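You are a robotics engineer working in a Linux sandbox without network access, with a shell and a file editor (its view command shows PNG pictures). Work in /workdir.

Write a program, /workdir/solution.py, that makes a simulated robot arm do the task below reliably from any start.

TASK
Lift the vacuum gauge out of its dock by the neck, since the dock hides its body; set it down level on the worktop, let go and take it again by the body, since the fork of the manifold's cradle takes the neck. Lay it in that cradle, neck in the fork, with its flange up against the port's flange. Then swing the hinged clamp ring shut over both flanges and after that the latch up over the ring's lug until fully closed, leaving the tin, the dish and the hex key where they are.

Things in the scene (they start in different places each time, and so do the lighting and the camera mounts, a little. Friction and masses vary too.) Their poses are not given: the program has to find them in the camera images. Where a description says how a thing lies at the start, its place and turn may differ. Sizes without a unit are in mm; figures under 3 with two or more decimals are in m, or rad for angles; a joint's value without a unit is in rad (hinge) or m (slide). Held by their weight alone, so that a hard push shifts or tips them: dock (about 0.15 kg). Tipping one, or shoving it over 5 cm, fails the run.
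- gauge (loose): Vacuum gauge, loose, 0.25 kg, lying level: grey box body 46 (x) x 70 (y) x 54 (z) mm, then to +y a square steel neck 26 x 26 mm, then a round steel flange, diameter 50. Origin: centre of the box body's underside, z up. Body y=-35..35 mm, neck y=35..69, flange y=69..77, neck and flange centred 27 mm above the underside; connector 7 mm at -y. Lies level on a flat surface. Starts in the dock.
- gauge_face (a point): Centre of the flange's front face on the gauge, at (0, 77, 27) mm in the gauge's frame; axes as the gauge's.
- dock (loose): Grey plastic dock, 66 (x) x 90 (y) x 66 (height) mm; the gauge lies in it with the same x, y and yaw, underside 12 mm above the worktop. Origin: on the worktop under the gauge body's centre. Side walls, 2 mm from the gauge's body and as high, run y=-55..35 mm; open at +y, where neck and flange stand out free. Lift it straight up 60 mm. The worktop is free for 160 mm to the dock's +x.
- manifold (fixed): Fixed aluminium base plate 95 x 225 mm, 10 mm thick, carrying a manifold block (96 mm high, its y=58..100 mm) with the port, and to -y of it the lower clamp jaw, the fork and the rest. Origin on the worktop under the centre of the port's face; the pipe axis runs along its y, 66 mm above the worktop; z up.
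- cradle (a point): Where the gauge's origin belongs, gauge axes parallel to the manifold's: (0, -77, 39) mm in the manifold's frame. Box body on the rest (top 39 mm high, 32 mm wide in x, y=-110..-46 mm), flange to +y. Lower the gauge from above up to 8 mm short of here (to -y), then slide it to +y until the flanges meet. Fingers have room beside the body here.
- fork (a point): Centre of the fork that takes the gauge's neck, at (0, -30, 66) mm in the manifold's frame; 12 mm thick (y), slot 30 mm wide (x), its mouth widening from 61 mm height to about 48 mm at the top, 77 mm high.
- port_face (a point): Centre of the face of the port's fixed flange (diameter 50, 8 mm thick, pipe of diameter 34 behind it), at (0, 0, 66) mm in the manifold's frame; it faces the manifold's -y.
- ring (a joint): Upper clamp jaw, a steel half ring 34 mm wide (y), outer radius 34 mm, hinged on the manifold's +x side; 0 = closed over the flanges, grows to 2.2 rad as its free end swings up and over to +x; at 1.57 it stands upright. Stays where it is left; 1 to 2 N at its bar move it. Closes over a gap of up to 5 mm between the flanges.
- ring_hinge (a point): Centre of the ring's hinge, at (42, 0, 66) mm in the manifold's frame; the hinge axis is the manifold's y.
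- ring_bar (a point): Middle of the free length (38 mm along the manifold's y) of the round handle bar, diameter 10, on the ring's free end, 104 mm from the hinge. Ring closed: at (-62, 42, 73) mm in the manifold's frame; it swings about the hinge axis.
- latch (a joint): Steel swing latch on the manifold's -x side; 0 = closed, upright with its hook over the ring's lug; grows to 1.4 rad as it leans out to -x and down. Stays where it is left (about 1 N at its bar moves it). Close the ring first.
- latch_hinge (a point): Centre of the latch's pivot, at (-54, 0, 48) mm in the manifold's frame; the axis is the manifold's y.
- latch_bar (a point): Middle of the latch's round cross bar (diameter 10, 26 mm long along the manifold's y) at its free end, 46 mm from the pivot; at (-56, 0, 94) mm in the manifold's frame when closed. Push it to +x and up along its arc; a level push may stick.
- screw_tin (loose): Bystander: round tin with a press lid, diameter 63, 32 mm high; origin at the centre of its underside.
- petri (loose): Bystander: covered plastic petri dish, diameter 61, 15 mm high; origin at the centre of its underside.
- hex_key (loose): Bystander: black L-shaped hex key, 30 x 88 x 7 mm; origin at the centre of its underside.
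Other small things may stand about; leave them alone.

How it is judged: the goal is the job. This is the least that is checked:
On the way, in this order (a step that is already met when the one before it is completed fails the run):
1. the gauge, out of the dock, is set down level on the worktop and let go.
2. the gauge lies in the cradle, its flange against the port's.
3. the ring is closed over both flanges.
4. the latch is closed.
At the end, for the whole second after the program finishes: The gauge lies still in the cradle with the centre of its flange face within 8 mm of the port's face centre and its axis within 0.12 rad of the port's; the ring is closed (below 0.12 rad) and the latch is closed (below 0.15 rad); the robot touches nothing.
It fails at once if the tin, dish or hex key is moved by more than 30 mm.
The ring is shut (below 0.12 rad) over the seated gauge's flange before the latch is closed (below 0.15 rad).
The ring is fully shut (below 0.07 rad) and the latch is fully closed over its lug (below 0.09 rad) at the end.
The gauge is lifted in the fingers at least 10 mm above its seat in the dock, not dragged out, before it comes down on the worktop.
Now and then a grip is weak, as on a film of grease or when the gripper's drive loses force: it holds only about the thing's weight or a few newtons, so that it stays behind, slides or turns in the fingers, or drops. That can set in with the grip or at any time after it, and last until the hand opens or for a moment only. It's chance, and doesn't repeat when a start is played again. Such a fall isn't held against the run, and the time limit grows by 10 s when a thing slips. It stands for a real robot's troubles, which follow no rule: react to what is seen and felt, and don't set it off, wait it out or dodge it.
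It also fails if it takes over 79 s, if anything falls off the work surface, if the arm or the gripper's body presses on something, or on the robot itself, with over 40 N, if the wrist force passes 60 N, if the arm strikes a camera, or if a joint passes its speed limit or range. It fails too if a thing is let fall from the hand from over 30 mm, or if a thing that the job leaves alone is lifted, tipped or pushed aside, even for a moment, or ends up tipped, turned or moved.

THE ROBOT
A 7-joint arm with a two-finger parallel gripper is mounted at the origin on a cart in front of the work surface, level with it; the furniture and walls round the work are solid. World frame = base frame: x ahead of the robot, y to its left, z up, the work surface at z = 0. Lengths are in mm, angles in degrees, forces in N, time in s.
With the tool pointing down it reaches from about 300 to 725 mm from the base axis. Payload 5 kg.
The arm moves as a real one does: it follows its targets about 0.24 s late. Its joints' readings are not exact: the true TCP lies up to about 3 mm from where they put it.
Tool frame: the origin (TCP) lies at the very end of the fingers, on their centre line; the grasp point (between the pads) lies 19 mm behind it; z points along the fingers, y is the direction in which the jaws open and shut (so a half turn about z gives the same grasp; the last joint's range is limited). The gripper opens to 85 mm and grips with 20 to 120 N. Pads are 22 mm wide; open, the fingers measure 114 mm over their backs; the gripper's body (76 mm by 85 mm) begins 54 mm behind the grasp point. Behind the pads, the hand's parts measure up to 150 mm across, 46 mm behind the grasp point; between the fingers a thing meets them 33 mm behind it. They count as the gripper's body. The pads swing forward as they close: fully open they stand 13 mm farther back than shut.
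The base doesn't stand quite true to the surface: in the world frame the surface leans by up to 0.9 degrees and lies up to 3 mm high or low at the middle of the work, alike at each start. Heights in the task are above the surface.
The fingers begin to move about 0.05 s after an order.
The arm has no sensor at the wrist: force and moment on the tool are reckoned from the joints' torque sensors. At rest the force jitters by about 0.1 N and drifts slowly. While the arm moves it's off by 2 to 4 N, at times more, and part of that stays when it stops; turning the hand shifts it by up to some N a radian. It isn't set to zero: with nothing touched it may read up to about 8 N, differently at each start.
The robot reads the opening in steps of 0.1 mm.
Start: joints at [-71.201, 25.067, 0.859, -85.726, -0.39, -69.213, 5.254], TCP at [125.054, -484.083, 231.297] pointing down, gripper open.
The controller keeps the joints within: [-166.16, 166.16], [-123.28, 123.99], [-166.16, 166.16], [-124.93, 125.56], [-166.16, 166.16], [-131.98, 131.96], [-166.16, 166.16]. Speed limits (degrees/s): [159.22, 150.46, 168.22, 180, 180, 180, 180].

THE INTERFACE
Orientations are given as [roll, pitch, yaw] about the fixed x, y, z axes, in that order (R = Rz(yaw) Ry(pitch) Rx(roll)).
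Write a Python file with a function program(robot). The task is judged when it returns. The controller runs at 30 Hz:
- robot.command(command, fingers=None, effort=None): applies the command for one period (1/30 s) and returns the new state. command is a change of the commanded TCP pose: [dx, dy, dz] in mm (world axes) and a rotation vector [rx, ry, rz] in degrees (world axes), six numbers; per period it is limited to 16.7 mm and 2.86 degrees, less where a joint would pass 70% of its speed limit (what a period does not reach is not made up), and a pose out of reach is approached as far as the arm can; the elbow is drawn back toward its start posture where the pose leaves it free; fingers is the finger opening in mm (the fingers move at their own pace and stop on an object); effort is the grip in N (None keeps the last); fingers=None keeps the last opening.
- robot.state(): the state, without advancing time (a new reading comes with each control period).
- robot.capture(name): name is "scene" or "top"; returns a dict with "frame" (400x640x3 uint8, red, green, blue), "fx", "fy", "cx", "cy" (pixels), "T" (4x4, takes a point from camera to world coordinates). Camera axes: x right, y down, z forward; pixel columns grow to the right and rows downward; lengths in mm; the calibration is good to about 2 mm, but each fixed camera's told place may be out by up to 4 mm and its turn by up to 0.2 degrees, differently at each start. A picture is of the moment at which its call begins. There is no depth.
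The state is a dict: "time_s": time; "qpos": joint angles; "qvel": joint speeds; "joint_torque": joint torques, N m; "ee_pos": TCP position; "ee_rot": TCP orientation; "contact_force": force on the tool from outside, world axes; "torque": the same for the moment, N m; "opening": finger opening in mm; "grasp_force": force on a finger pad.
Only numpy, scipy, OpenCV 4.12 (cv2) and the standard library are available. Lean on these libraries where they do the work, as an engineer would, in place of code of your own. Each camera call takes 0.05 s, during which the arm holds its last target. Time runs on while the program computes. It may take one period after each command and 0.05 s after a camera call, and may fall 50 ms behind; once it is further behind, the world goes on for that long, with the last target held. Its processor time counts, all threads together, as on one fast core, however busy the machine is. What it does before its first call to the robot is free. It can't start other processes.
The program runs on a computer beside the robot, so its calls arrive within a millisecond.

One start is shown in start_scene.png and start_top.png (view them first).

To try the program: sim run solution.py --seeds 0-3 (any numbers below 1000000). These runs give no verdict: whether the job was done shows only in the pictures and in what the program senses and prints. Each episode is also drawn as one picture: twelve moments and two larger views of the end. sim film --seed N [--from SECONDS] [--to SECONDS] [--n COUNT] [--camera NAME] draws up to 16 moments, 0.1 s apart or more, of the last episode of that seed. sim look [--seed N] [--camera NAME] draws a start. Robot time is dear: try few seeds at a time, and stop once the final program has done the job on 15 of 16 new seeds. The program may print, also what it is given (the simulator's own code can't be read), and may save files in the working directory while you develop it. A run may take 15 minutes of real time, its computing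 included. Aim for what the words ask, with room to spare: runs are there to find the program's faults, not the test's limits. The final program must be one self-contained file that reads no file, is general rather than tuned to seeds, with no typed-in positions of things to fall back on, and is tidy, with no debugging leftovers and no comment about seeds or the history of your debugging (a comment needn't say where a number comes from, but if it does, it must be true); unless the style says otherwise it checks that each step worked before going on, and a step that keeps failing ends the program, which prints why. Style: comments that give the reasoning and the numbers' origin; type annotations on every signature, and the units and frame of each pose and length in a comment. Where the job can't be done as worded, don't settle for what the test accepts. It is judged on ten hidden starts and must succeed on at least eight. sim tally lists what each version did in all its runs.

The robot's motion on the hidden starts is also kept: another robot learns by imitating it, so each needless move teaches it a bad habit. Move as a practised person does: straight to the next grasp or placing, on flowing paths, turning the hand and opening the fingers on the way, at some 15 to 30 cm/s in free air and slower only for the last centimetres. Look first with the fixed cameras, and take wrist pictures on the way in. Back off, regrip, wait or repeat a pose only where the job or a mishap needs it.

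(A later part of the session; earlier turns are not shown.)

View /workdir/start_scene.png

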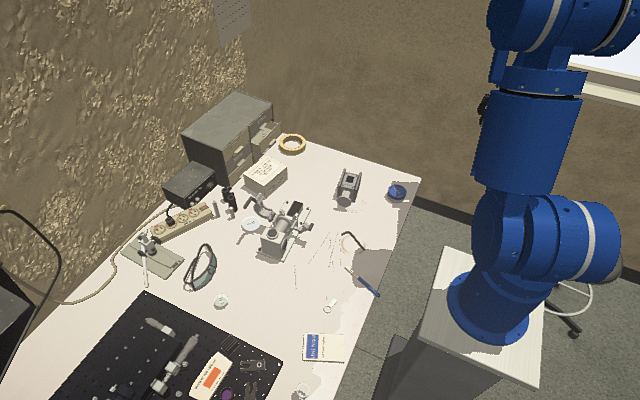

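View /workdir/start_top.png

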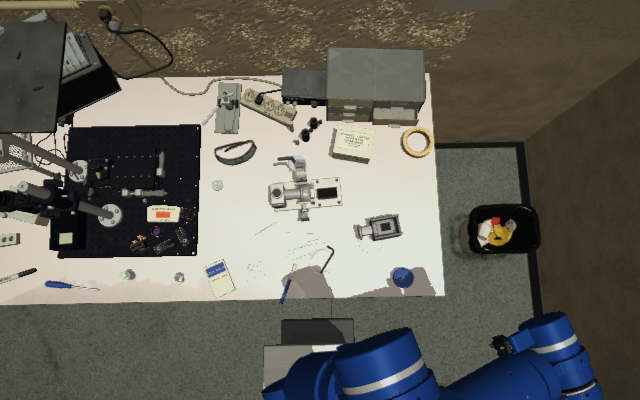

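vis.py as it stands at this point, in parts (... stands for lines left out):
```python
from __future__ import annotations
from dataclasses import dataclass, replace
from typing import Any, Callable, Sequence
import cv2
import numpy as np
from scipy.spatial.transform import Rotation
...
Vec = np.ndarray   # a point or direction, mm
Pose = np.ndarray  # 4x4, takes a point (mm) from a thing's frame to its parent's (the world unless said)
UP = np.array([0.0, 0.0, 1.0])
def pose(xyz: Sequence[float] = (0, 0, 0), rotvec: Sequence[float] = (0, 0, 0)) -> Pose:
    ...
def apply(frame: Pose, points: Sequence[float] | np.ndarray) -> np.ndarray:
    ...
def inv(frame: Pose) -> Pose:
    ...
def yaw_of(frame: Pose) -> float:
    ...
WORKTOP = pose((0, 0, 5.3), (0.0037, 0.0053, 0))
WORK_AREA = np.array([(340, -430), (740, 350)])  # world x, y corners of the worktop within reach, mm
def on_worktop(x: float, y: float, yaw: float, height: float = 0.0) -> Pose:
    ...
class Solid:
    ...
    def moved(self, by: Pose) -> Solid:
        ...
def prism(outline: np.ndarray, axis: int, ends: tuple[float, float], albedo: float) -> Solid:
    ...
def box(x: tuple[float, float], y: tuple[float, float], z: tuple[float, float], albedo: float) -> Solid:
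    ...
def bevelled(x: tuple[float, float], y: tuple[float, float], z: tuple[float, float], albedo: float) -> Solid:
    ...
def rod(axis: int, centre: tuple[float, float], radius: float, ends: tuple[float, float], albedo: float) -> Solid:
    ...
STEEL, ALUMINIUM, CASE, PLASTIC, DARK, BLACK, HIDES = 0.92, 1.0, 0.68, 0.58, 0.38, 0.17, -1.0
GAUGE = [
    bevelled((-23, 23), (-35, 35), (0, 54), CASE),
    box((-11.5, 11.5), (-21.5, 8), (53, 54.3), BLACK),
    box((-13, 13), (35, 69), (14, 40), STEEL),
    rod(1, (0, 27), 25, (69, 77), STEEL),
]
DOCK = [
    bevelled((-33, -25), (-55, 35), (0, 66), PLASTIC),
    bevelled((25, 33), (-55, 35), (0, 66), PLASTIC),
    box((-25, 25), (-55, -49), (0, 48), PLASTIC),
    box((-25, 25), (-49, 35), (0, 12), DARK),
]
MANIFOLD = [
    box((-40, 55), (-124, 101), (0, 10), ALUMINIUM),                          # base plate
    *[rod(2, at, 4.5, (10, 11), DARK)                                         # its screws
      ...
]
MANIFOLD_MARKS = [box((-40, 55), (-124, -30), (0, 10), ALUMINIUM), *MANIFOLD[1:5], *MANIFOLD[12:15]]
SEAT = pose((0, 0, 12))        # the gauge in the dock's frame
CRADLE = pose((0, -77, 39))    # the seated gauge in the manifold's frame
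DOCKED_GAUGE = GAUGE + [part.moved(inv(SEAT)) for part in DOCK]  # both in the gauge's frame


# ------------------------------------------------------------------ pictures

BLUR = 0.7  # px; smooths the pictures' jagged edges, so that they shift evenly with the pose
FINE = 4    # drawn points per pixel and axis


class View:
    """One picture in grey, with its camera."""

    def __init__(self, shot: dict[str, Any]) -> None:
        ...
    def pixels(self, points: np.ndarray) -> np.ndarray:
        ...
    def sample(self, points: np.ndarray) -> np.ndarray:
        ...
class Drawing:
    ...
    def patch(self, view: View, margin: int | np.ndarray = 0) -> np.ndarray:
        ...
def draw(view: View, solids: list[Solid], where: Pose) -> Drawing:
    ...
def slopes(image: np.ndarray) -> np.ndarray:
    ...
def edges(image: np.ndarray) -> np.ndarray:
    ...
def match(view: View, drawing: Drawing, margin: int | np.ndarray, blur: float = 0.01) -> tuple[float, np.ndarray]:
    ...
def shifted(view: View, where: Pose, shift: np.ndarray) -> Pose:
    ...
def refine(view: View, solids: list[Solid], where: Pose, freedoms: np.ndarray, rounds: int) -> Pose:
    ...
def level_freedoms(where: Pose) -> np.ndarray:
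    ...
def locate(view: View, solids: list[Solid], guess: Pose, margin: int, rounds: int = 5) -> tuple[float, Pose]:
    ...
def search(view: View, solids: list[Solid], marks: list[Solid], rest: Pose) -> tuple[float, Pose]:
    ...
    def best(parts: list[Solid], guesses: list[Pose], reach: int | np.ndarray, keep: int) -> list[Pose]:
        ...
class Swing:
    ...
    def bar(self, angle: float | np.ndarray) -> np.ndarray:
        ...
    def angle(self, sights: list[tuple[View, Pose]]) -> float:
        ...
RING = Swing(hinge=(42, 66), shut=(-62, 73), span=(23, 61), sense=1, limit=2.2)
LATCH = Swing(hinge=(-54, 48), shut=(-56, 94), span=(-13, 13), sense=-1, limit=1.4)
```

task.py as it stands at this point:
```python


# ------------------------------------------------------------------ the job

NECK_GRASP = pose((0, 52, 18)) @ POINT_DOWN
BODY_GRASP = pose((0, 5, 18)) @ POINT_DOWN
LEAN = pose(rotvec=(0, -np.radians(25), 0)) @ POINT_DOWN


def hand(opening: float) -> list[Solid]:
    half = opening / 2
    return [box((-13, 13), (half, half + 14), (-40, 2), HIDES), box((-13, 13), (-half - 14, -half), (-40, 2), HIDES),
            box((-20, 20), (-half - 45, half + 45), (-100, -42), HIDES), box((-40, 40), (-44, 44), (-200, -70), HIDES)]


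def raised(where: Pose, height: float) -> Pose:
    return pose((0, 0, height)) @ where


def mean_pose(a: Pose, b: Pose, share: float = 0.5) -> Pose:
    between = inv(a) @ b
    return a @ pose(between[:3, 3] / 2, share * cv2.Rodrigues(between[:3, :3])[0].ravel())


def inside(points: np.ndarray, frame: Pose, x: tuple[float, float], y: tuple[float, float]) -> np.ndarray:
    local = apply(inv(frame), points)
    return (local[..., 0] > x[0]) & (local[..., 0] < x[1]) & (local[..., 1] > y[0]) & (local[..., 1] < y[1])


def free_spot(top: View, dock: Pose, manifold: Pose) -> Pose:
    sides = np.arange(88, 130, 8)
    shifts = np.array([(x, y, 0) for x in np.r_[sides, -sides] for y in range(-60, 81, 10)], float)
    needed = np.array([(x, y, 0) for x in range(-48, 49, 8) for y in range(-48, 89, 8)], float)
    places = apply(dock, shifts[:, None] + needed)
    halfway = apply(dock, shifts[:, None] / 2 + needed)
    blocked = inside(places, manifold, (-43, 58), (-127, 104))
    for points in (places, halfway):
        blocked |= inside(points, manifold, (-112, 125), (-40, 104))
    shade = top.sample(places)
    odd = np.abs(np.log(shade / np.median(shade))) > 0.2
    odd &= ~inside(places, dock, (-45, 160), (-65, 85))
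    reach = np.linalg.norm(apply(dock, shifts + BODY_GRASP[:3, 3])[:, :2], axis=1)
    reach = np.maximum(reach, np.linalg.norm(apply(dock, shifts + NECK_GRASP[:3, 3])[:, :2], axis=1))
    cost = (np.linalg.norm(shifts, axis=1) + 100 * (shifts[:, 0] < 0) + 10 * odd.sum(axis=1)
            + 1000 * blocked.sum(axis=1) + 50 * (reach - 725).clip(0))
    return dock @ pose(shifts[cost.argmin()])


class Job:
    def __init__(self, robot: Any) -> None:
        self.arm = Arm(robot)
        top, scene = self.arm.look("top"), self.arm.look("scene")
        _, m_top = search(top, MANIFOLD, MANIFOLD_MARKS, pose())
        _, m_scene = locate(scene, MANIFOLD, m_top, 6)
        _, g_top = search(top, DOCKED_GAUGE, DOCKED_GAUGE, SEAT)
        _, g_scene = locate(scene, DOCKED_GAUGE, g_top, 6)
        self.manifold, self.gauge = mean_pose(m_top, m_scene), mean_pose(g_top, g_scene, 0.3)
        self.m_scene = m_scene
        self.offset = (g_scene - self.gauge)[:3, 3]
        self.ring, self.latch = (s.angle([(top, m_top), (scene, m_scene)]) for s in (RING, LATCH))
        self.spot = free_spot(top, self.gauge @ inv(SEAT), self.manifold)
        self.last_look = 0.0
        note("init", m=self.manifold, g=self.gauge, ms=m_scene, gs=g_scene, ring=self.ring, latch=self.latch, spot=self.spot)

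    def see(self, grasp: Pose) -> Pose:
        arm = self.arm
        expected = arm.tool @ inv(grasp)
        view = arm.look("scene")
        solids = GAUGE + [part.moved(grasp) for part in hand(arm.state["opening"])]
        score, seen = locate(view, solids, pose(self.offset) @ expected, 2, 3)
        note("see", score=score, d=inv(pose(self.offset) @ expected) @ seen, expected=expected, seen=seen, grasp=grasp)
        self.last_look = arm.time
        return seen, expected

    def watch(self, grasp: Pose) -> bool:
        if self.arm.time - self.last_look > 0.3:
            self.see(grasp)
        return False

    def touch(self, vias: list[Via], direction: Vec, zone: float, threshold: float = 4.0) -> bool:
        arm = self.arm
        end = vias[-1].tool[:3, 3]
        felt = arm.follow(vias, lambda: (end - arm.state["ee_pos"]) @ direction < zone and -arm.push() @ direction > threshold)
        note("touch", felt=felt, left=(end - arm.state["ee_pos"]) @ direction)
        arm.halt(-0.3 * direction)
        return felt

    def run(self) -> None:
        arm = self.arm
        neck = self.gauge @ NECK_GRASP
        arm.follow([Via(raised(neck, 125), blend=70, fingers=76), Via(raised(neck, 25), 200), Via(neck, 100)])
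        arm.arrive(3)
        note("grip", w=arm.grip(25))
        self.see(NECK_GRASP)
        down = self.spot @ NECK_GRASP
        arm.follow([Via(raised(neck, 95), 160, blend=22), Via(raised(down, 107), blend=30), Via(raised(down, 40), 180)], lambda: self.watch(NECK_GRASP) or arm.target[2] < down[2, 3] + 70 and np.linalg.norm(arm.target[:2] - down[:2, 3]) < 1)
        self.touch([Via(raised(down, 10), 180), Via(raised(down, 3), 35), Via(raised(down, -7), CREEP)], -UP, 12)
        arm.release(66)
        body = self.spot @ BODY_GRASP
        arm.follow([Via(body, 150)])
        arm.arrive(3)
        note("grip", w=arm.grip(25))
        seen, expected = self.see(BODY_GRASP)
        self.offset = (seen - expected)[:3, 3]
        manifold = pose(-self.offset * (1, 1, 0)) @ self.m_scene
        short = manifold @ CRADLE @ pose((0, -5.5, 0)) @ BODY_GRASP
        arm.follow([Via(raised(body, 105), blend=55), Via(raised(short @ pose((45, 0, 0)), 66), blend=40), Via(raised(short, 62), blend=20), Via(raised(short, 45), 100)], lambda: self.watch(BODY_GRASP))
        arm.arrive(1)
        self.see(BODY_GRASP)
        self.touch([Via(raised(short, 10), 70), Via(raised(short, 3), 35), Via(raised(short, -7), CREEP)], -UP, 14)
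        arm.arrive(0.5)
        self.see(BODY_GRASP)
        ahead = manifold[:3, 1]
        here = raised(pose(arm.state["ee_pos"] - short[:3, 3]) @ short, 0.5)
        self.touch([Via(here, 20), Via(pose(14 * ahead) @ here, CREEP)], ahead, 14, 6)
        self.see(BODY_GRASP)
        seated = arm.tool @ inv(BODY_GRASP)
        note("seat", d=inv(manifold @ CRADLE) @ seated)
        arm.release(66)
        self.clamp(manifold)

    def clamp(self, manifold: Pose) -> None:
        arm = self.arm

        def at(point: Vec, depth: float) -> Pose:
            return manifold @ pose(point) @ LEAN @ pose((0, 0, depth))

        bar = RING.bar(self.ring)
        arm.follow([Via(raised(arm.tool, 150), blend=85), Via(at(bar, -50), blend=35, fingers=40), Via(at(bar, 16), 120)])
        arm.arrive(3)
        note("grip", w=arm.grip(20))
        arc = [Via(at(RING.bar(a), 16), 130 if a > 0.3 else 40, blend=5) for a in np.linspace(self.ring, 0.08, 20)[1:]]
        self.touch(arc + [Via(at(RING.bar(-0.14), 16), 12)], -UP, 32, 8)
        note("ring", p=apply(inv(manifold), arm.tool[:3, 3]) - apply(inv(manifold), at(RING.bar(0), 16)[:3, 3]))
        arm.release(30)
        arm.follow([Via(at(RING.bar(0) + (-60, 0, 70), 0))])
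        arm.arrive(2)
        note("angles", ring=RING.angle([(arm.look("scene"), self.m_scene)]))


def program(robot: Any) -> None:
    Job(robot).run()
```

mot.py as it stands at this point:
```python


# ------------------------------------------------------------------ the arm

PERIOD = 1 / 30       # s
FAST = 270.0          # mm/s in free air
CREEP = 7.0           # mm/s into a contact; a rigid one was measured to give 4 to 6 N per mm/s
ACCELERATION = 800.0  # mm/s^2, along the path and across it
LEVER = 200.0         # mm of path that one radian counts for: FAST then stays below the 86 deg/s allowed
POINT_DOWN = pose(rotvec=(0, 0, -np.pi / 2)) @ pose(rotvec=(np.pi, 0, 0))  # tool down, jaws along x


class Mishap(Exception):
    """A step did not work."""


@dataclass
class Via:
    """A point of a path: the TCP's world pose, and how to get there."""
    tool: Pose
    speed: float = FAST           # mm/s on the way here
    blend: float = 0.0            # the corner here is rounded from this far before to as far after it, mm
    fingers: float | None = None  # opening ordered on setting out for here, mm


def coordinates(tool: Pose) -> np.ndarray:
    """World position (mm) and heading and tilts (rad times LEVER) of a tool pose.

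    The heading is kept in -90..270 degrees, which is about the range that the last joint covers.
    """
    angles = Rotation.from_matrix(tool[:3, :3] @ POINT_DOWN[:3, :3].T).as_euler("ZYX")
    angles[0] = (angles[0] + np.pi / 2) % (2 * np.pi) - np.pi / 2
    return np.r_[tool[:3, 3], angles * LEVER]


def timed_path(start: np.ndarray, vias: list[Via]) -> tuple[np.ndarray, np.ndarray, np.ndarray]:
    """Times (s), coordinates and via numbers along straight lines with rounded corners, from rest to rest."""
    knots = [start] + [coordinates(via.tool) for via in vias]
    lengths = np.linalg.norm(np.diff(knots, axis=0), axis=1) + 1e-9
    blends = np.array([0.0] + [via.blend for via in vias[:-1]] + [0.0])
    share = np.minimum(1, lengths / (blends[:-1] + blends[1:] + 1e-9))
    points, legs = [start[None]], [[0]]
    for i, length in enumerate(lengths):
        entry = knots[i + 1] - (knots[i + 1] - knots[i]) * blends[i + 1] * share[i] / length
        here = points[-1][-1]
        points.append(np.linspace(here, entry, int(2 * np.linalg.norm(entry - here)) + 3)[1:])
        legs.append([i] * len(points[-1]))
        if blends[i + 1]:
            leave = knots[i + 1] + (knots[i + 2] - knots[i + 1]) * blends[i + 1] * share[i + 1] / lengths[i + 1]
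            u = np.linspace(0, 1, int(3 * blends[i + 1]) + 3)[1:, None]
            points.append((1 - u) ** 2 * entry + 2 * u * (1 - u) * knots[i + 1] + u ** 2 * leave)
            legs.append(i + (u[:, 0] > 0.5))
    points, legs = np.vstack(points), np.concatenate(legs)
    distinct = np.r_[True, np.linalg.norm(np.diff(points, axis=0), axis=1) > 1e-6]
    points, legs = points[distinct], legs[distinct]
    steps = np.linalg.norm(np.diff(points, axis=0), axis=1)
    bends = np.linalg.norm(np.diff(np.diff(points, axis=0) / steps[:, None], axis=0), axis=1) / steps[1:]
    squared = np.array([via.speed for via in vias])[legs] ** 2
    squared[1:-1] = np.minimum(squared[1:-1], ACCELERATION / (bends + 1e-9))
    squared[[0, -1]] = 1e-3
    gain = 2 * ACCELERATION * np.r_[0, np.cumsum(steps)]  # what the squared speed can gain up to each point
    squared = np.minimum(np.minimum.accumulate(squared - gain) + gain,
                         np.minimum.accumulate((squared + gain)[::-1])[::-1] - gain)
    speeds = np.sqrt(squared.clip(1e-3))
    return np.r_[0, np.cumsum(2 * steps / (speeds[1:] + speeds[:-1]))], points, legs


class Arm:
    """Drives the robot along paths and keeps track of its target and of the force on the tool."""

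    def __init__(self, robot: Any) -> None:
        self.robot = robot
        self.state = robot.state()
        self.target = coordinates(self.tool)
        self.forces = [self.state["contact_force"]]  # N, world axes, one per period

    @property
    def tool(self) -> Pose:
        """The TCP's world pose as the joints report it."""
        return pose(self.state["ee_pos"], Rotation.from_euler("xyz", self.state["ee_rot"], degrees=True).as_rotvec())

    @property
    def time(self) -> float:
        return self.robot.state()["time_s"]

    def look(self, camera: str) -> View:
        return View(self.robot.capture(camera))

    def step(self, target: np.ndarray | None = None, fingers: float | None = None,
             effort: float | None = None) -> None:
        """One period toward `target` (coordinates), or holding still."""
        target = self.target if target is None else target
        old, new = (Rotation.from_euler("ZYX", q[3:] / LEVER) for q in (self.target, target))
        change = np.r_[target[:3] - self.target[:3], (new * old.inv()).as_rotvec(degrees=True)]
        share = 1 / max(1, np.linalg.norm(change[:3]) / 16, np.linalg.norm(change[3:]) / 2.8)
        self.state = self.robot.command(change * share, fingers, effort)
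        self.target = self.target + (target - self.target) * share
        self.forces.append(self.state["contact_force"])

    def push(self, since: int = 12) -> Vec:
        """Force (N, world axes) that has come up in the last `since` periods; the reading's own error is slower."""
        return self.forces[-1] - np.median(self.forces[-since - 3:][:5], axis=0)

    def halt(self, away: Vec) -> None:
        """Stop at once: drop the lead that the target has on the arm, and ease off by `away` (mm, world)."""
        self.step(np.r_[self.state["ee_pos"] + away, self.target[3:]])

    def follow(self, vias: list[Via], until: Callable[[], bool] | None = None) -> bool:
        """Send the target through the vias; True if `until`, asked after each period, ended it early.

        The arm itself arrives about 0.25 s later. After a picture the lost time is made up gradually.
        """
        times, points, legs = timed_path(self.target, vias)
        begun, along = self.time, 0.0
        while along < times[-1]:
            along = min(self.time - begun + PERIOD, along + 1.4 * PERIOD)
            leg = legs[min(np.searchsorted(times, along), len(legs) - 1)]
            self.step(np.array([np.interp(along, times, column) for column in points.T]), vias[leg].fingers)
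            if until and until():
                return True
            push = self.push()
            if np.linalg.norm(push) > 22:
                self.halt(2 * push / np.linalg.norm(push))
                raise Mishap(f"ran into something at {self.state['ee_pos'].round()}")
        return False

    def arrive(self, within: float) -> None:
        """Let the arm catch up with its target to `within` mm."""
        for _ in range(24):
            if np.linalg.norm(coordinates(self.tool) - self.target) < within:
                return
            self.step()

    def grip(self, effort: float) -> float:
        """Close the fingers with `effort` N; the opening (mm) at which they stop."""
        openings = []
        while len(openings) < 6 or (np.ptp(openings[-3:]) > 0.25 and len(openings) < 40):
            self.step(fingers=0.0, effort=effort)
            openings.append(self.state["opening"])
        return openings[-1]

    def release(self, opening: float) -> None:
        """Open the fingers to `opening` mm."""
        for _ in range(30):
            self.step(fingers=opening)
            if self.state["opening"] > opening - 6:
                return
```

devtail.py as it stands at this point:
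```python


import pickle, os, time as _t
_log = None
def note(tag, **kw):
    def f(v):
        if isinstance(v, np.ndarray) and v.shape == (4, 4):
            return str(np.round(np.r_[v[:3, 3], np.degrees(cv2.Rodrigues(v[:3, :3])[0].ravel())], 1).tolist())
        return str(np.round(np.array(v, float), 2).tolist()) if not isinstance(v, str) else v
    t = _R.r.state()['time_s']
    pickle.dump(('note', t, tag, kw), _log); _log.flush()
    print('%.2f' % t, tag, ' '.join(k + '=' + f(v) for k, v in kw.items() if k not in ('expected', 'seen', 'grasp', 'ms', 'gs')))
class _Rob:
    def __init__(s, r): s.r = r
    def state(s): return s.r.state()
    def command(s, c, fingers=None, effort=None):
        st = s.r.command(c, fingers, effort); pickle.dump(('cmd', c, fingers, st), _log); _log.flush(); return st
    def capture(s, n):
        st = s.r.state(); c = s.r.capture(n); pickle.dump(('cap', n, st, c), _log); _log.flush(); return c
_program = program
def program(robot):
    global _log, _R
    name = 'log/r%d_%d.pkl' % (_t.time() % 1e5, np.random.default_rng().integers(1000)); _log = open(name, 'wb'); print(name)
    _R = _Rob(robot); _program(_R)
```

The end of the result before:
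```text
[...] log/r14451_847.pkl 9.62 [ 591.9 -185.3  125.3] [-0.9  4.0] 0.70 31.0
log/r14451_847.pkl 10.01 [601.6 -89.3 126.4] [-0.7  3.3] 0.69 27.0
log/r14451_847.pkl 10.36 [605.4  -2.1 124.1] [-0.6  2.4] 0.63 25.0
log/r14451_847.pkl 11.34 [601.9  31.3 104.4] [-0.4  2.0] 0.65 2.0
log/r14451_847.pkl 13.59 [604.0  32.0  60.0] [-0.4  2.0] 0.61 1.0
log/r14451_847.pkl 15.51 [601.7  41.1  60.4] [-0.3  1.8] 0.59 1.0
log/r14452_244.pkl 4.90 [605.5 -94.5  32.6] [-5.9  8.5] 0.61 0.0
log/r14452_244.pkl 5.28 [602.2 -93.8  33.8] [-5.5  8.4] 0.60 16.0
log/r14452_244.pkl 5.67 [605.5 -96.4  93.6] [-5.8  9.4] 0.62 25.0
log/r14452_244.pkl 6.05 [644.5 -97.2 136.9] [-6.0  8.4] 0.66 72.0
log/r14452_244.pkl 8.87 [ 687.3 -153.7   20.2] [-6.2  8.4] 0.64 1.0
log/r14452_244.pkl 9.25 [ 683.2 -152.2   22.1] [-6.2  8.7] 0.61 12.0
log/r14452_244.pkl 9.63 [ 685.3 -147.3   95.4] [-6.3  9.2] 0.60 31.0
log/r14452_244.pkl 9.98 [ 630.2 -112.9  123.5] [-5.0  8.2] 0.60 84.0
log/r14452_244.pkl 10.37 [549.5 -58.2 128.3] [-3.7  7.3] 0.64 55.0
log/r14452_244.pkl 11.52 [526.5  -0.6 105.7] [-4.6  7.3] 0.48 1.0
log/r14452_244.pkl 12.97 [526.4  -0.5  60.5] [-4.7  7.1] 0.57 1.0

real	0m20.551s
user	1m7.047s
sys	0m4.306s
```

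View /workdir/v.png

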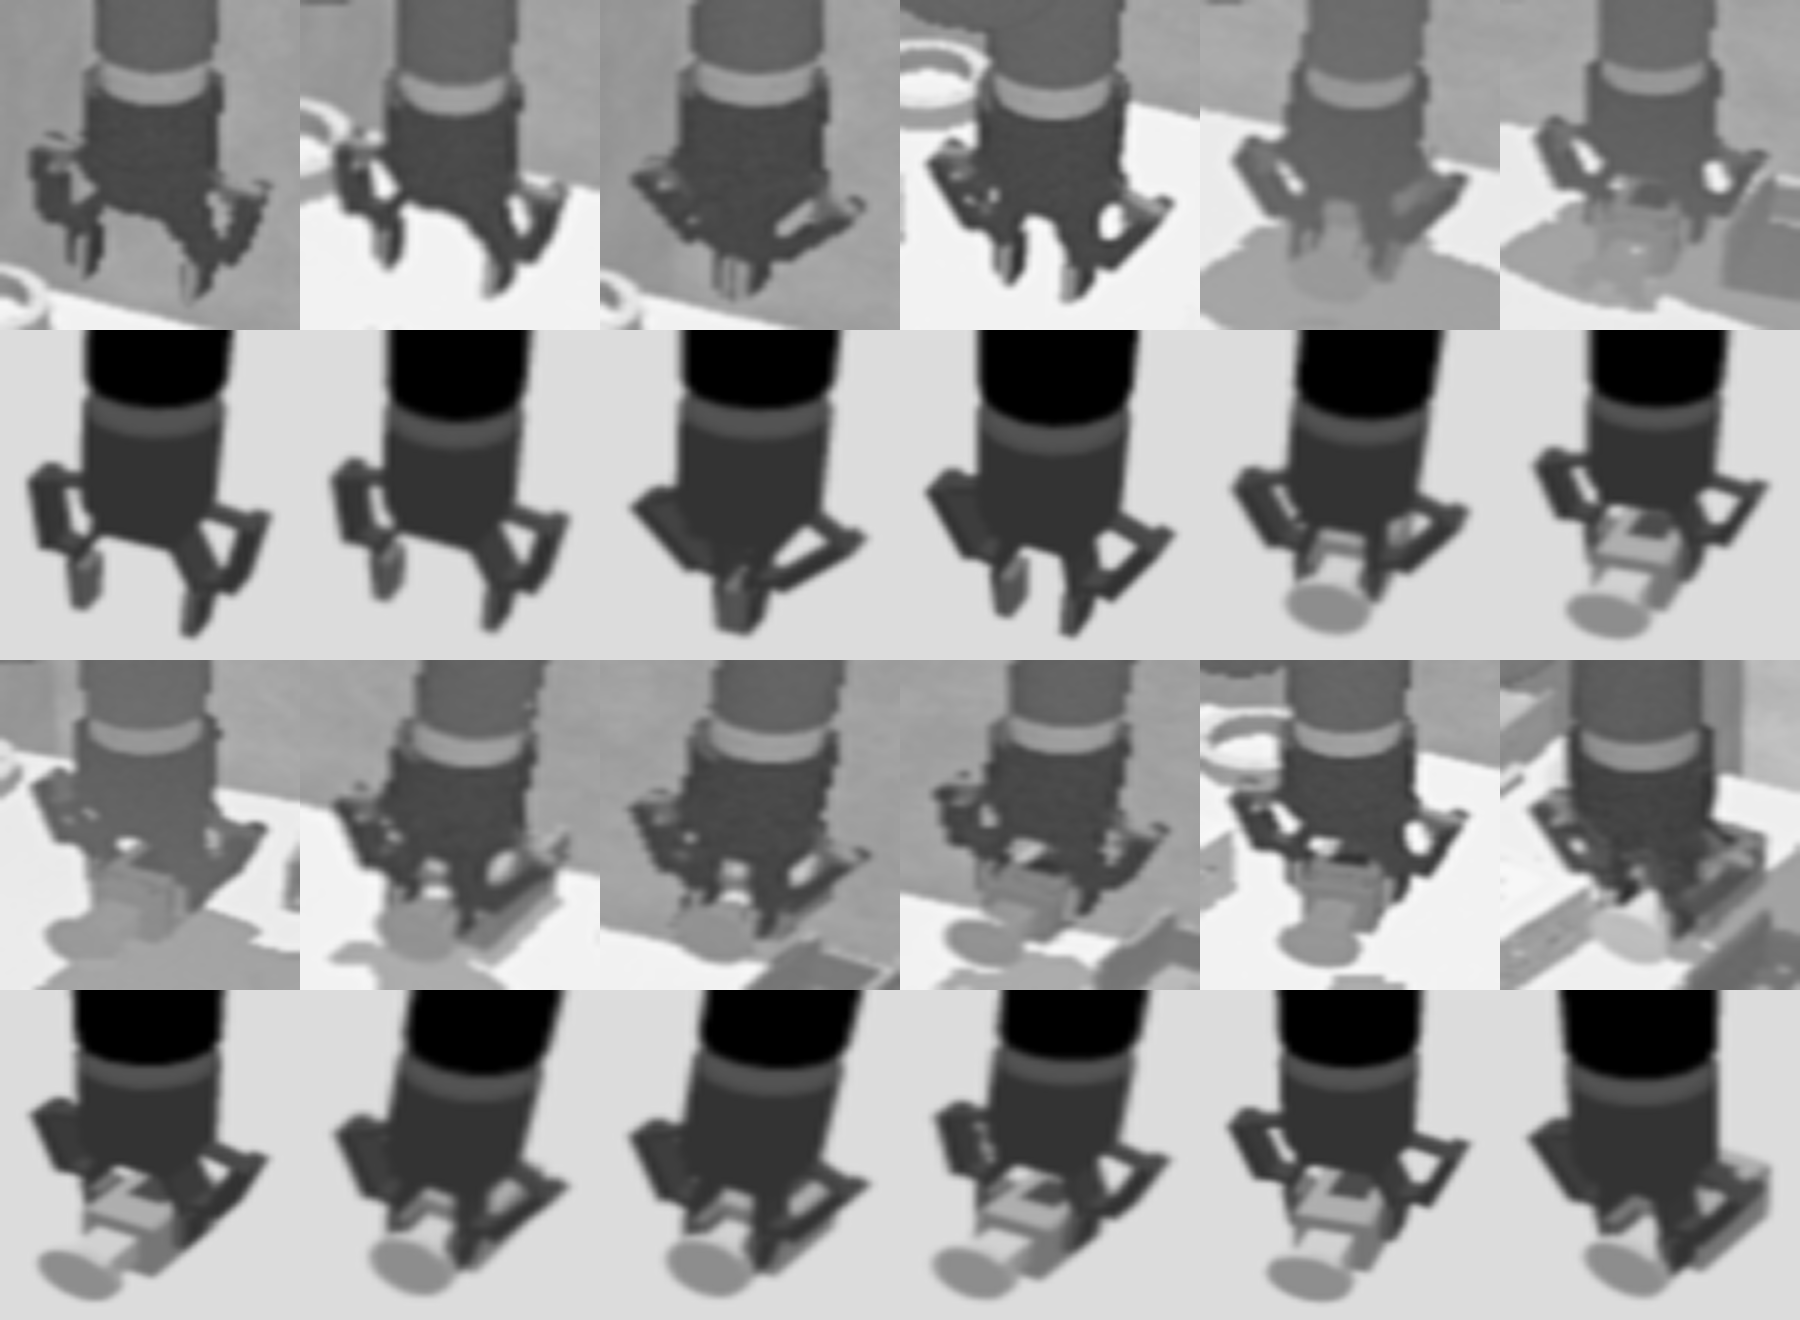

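```bash
cd /workdir; python3 - <<'E'
s=open('vis.py').read()
s=s.replace('''

# ------------------------------------------------------------------ pictures''','''

def hand(opening: float) -> list[Solid]:
    """The gripper and the wrist in the tool frame, with the fingers `opening` mm apart.

    Each finger is a four-bar linkage, worked out here in the y-z plane as complex numbers (y + iz, mm).
    The sizes are those of a common 85 mm linkage gripper, adjusted to match camera pictures.
    """
    def link(a: complex, b: complex, thickness: float, width: float) -> Solid:
        along = (b - a) / abs(b - a) * thickness / 2
        ends = np.array([a - along * (0.7 + 1j), b + along * (0.7 - 1j), b + along * (0.7 + 1j), a - along * (0.7 - 1j)])
        return prism(np.c_[ends.real, ends.imag], 0, (-width / 2, width / 2), BLACK)

    pad = opening / 2
    swing = np.arcsin((pad - 5.7) / 57.5)
    inner, outer = 13.2 - 101.7j, 30.6 - 107.7j
    joint = inner + 57.5j * np.exp(-1j * swing)
    heel, knuckle = joint + 18 - 5.5j, outer + (31.5 - 3.8j) * np.exp(1j * (0.7 - swing))
    top, tip = joint.imag + 6, joint.imag + 44.5
    finger = [link(inner, joint, 5, 32), link(joint, heel, 7, 18), link(heel, knuckle, 10, 24),
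              link(outer, knuckle, 6, 14), box((-11, 11), (pad, pad + 7), (top, tip), DARK),
              prism(np.array([(pad + 7, top), (pad + 13, top), (pad + 9, tip), (pad + 7, tip)]), 0, (-11, 11), BLACK)]
    return [*finger, *[part.moved(pose(rotvec=(0, 0, np.pi))) for part in finger],
            box((-20, 20), (-25, 25), (-102, -82), BLACK), rod(2, (0, 0), 37, (-176, -102), BLACK),
            rod(2, (0, 0), 31, (-196, -176), STEEL), rod(2, (0, 0), 31, (-210, -196), DARK),
            rod(2, (0, 0), 33, (-280, -210), HIDES)]


# ------------------------------------------------------------------ pictures''')
open('vis.py','w').write(s)
s=open('mot.py').read()
a=s.index('class Arm:')
s=s[:a]+'''class Arm:
    """Drives the robot along paths and keeps track of the force on the tool.

    Its world is the one that the scene camera sees. That camera's told pose and the joints' readings are
    each some mm out, but all that matters is their difference, `offset`, found by looking at the hand.
    """

    def __init__(self, robot: Any) -> None:
        self.robot = robot
        self.state = robot.state()
        self.offset = np.zeros(3)   # the TCP as the scene camera sees it, less the TCP as reported, mm
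        self.applied = np.zeros(3)  # as much of the offset as has been blended into the commands, mm
        self.target = coordinates(self.tool)
        self.forces = [self.state["contact_force"]]  # N, world axes, one per period

    @property
    def tool(self) -> Pose:
        """The TCP's world pose."""
        turn = Rotation.from_euler("xyz", self.state["ee_rot"], degrees=True)
        return pose(self.state["ee_pos"] + self.offset, turn.as_rotvec())

    @property
    def time(self) -> float:
        return self.robot.state()["time_s"]

    def look(self, camera: str) -> View:
        self.state = self.robot.state()
        return View(self.robot.capture(camera))

    def step(self, target: np.ndarray | None = None, fingers: float | None = None,
             effort: float | None = None) -> None:
        """One period toward `target` (coordinates), or holding still."""
        target = self.target if target is None else target
        old, new = (Rotation.from_euler("ZYX", q[3:] / LEVER) for q in (self.target, target))
        change = np.r_[target[:3] - self.target[:3], (new * old.inv()).as_rotvec(degrees=True)]
        share = 1 / max(1, np.linalg.norm(change[:3]) / 15, np.linalg.norm(change[3:]) / 2.8)
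        trim = (self.offset - self.applied).clip(-0.7, 0.7)
        self.state = self.robot.command(change * share - np.r_[trim, 0, 0, 0], fingers, effort)
        self.target = self.target + (target - self.target) * share
        self.applied = self.applied + trim
        self.forces.append(self.state["contact_force"])

    def push(self) -> Vec:
        """Force (N, world axes) that has come up in the last 0.4 s; the reading's own error changes more slowly."""
        return self.forces[-1] - np.median(self.forces[-15:][:5], axis=0)

    def halt(self, away: Vec) -> None:
        """Stop at once: drop the lead that the target has on the arm, and ease off by `away` (mm, world)."""
        self.step(np.r_[self.tool[:3, 3] + away, self.target[3:]])

    def follow(self, vias: list[Via], until: Callable[[], bool] | None = None) -> bool:
        """Send the target through the vias; True if `until`, asked after each period, ended it early.

        The arm itself arrives about 0.25 s later. After a picture the lost time is made up gradually.
        """
        times, points, legs = timed_path(self.target, vias)
        begun, along = self.time, 0.0
        while along < times[-1]:
            along = min(self.time - begun + PERIOD, along + 1.4 * PERIOD)
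            leg = legs[min(np.searchsorted(times, along), len(legs) - 1)]
            self.step(np.array([np.interp(along, times, column) for column in points.T]), vias[leg].fingers)
            if until and until():
                return True
            push = self.push()
            if np.linalg.norm(push) > 30:
                self.halt(2 * push / np.linalg.norm(push))
                raise Mishap(f"ran into something at {self.state['ee_pos'].round()}")
        return False

'''+s[s.index('    def arrive'):]
s=s.replace("CREEP = 7.0 ","CREEP = 5.0 ")
open('mot.py','w').write(s)
s=open('task.py').read()
a=s.index('LEAN = '); b=s.index('def raised'); s=s[:a]+'PUSHER = pose(rotvec=(0, 0, np.pi / 2)) @ POINT_DOWN\n\n\n'+s[b:]
a=s.index('def mean_pose'); b=s.index('def inside'); s=s[:a]+'''def turned_toward(seen: Pose, other: Pose, share: float) -> Pose:
    return seen @ pose(rotvec=(0, 0, share * yaw_of(inv(seen) @ other)))


'''+s[b:]
s=s[:s.index('class Job')]+'''class Job:
    def __init__(self, robot: Any) -> None:
        self.arm = Arm(robot)
        top, scene = self.arm.look("top"), self.arm.look("scene")
        _, m_top = search(top, MANIFOLD, MANIFOLD_MARKS, pose())
        _, m_scene = locate(scene, MANIFOLD, m_top, 6)
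        _, g_top = search(top, DOCKED_GAUGE, DOCKED_GAUGE, SEAT)
        _, g_scene = locate(scene, DOCKED_GAUGE, g_top, 6)
        self.manifold, self.gauge = turned_toward(m_scene, m_top, 0.5), turned_toward(g_scene, g_top, 0.7)
        self.arm.offset = (g_scene - g_top)[:3, 3] / 2
        self.ring, self.latch = (s.angle([(top, m_top), (scene, m_scene)]) for s in (RING, LATCH))
        self.spot = pose(2 * self.arm.offset) @ free_spot(top, g_top @ inv(SEAT), m_top)
        self.last_look = 0.0
        note("init", m=self.manifold, g=self.gauge, off=self.arm.offset, ring=self.ring, latch=self.latch, spot=self.spot)

    def sight_hand(self, grasp: Pose | None = None, use=True) -> None:
        arm = self.arm
        view = arm.look("scene")
        tool = arm.tool
        solids = hand(arm.state["opening"]) + ([] if grasp is None else [part.moved(inv(grasp)) for part in GAUGE])
        seen = shifted(view, tool, match(view, draw(view, solids, tool), 3)[1])
        seen = refine(view, solids, seen, level_freedoms(seen)[:2], 2)
        if use:
            arm.offset = arm.offset + (seen - tool)[:3, 3]
        note("hand", d=(seen - tool)[:2, 3], off=arm.offset[:2], at=tool[:3, 3])

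    def near(self, goal: Pose, distance: float, action: Callable[[], None]) -> Callable[[], bool]:
        pending = [action]
        def check() -> bool:
            if pending and np.linalg.norm((self.arm.tool - goal)[:3, 3]) < distance:
                pending.pop()()
            return False
        return check

    def watch(self, grasp: Pose) -> bool:
        if self.arm.time - self.last_look > 0.45:
            self.arm.look("scene")
            note("watch", grasp=grasp, tool=self.arm.tool)
            self.last_look = self.arm.time
        if self.arm.state["opening"] < 15:
            self.arm.halt(np.zeros(3))
            for _ in range(30): self.arm.step()
            raise Mishap("dropped")
        return False

    def touch(self, vias: list[Via], direction: Vec, zone: float, threshold: float = 4.0, also=lambda: False) -> bool:
        arm = self.arm
        end = vias[-1].tool[:3, 3]
        felt = arm.follow(vias, lambda: (end - arm.tool[:3, 3]) @ direction < zone and -arm.push() @ direction > threshold or (end - arm.tool[:3, 3]) @ direction > zone + 15 and also())
        note("touch", felt=felt, left=(end - arm.tool[:3, 3]) @ direction)
        arm.halt(-1.0 * direction)
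        return felt

    def run(self) -> None:
        arm = self.arm
        neck = self.gauge @ NECK_GRASP
        arm.follow([Via(raised(neck, 125), blend=70, fingers=76), Via(raised(neck, 25), 200), Via(raised(neck, -1), 100)], self.near(neck, 170, self.sight_hand))
        arm.arrive(3)
        note("grip", w=arm.grip(25))
        high = (arm.tool - neck)[2, 3]
        down = raised(self.spot @ NECK_GRASP, high)
        arm.follow([Via(raised(neck, 95), 160, blend=22), Via(raised(down, 107), blend=30), Via(raised(down, 60), 180)], lambda: self.watch(NECK_GRASP) or arm.target[2] < down[2, 3] + 80 and np.linalg.norm(arm.target[:2] - down[:2, 3]) < 1)
        self.touch([Via(raised(down, 10), 180), Via(raised(down, 2), 35), Via(raised(down, -5), CREEP)], -UP, 12)
        arm.release(66)
        body = raised(self.spot @ BODY_GRASP, high)
        arm.follow([Via(body, 150)])
        arm.arrive(3)
        note("grip", w=arm.grip(25))
        grasp = raised(BODY_GRASP, (inv(self.spot @ BODY_GRASP) @ arm.tool)[2, 3] * -1)
        seated = self.manifold @ CRADLE @ grasp
        short = self.manifold @ CRADLE @ pose((0, -5.5, 1)) @ grasp
        sight = self.near(raised(short, 66), 90, lambda: self.sight_hand(grasp))
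        arm.follow([Via(raised(body, 105), blend=55), Via(raised(short @ pose((45, 0, 0)), 66), blend=40), Via(raised(short, 62), blend=22), Via(raised(short, 12), 70), Via(raised(short, 2), 35), Via(short, 10)], lambda: sight() or self.watch(grasp))
        ahead = self.manifold[:3, 1]
        self.touch([Via(pose(14 * ahead) @ short, 8)], ahead, 12.5, 4.5)
        note("seat", d=inv(self.manifold @ CRADLE) @ arm.tool @ inv(grasp))
        arm.release(66)
        self.clamp()

    def clamp(self) -> None:
        arm, manifold = self.arm, self.manifold

        def at(point: Vec) -> Pose:
            place = manifold @ pose(point)
            lean = max(0.0, (np.linalg.norm(place[:2, 3]) - 690) / 330)
            return place @ pose(rotvec=(0, -lean, 0)) @ PUSHER

        bar = RING.bar(self.ring)
        behind = bar + (30, 0, -11)
        crest = np.array([RING.hinge[0] + 16, bar[1], 159.0])
        over = [RING.bar(a) + (6 * a, 0, 5) for a in np.linspace(0.85, 0.15, 6)]
        shut = RING.bar(0) + (0, 0, 5)
        clear = arm.tool
        vias = [Via(raised(clear, 55), blend=10), Via(at((behind[0] - 15, -60, 195)), blend=50, fingers=0), Via(at((behind[0] + 5, bar[1], 195)), blend=30),
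                Via(at(behind), 160, blend=10), Via(at(crest), 110, blend=10), *[Via(at(p), 130, blend=12) for p in over],
                Via(at(shut + (0, 0, 4)), 40), Via(at(shut - (0, 0, 6)), CREEP)]
        self.touch(vias, -UP, 12, 4, self.near(at(behind), 50, lambda: self.sight_hand(use=False))) if False else None
        sight = self.near(at(behind), 50, lambda: self.sight_hand(use=False))
        felt = arm.follow(vias, lambda: sight() or np.linalg.norm((arm.tool - at(shut))[:3, 3]) < 7 and arm.push()[2] > 4)
        arm.halt(2 * UP)
        note("ring", felt=felt, p=apply(inv(manifold), arm.tool[:3, 3]) - shut)
        bar = LATCH.bar(self.latch)
        angles = np.linspace(self.latch, 0.2, 5)
        stroke = [LATCH.bar(a) + (-16, 0, -d) for a, d in zip(angles, np.linspace(16, 8, 5))]
        start = stroke[0] + (-9, 0, -9)
        shut = LATCH.bar(0) + (-16, 0, -7)
        vias = [Via(at(RING.bar(0) + (-6, 0, 18)), 100, blend=8), Via(at((start[0] - 8, 38, 88)), blend=20), Via(at(start + (-4, 0, 0)), 150, blend=6), *[Via(at(p), 60, blend=4) for p in stroke],
                Via(at(shut - (4, 0, 0)), 35), Via(at(shut + (7, 0, 0)), CREEP)]
        side = manifold[:3, 0]
        felt = arm.follow(vias, lambda: np.linalg.norm((arm.tool - at(shut))[:3, 3]) < 7 and -arm.push() @ side > 6)
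        arm.halt(-2 * side)
        note("latch", felt=felt, p=apply(inv(manifold), arm.tool[:3, 3]) - shut)
        arm.follow([Via(at(shut + (-15, 0, 5)), 100, blend=10), Via(at(shut + (-40, -30, 60)))])
        arm.arrive(5)
        sights = [(arm.look("scene"), manifold)]
        note("angles", ring=RING.angle(sights), latch=LATCH.angle(sights))


def program(robot: Any) -> None:
    try:
        Job(robot).run()
    except Mishap as e:
        print("gave up", e)
'''
s=s.replace('grasp = raised(BODY_GRASP, (inv(self.spot @ BODY_GRASP) @ arm.tool)[2, 3] * -1)','grasp = raised(BODY_GRASP, (arm.tool - self.spot @ BODY_GRASP)[2, 3])')
open('task.py','w').write(s)
E
sed -i "s/    print('%.2f' % t, tag/    if tag != 'watch': print('%.2f' % t, tag/" devtail.py
cat vis.py mot.py task.py devtail.py > dev.py; sim run dev.py --seeds 0-2 --film
```

```text
seed 0: ran (23.52 s, 0.77 s of it while the program computed)
  peaks (forces smoothed over 0.04 s; joint_speed as a share of its limit): {'wrist_N': 11.12, 'joint_speed': 0.37}
  printed:
    log/r14774_130.pkl
    0.87 init m=[568.8, 30.6, 2.4, 0.2, 0.3, -14.0] g=[483.0, -300.1, 13.7, 0.3, 0.3, 2.7] off=[-4.34, 1.79, 0.04] ring=1.99 latch=0.51 spot=[570.9, -296.1, 1.3, 0.3, 0.3, 2.6]
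    2.62 hand d=[-2.71, 0.64] off=[-7.06, 2.43] at=[408.51, -295.16, 175.04]
    4.22 grip w=25.59
    7.00 touch felt=1.0 left=5.11
    8.33 grip w=45.69
    9.80 hand d=[-0.07, -2.13] off=[-7.13, 0.31] at=[548.76, -133.35, 127.43]
    12.52 touch felt=1.0 left=6.56
    12.55 seat d=[-0.5, 1.9, 1.0, -0.2, 0.0, -0.0]
    15.23 hand d=[0.25, -0.94] off=[-7.13, 0.31] at=[695.75, 24.32, 194.85]
    18.33 ring felt=1.0 p=[-1.39, -1.16, -0.42]
    21.20 latch felt=1.0 p=[1.35, -0.38, 0.32]
    22.22 angles ring=-0.01 latch=0.0
seed 1: ran (23.93 s, 0.7 s of it while the program computed)
  peaks (forces smoothed over 0.04 s; joint_speed as a share of its limit): {'wrist_N': 10.5, 'joint_speed': 0.37}
  printed:
    log/r14774_522.pkl
    0.80 init m=[586.2, 109.6, 2.6, 0.2, 0.3, 12.8] g=[486.4, -340.3, 13.5, 0.2, 0.3, -8.4] off=[2.31, 0.68, -0.01] ring=1.75 latch=0.84 spot=[573.3, -353.4, 1.0, 0.2, 0.3, -8.6]
    2.55 hand d=[-1.77, 6.7] off=[0.54, 7.38] at=[422.38, -328.46, 174.61]
    4.18 grip w=25.46
    7.00 touch felt=1.0 left=5.05
    8.33 grip w=45.69
    10.32 hand d=[-1.28, -4.48] off=[-0.75, 2.9] at=[606.03, -54.32, 127.87]
    13.00 touch felt=1.0 left=6.51
    13.03 seat d=[-0.8, 1.9, 1.4, -0.2, 0.1, 0.0]
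    15.62 hand d=[1.31, -1.09] off=[-0.75, 2.9] at=[677.1, 149.63, 197.78]
    18.45 ring felt=1.0 p=[-1.99, -0.57, -0.26]
    21.68 latch felt=1.0 p=[0.85, -0.52, 0.29]
    22.63 angles ring=-0.03 latch=0.01
seed 2: ran (10.96 s, 0.71 s of it while the program computed)
  peaks (forces smoothed over 0.04 s; joint_speed as a share of its limit): {'wrist_N': 56.75, 'joint_speed': 0.3}
  printed:
    log/r14774_186.pkl
    0.81 init m=[537.6, 84.0, 2.8, 0.2, 0.3, -11.8] g=[596.7, -140.3, 13.6, 0.2, 0.3, -6.1] off=[-3.11, 4.68, 0.03] ring=1.79 latch=0.81 spot=[684.1, -149.9, 1.1, 0.2, 0.3, -6.3]
    3.26 hand d=[-1.4, 3.86] off=[-4.51, 8.55] at=[536.04, -147.46, 171.99]
    4.86 grip w=25.46
    7.64 touch felt=1.0 left=5.17
    9.54 grip w=45.69
    gave up ran into something at [ 690. -154.   20.]
seed 0 drawn, picture: /workdir/pics/film_35_0.png
seed 1 drawn, picture: /workdir/pics/film_35_1.png
seed 2 drawn, picture: /workdir/pics/film_35_2.png
3 run
```

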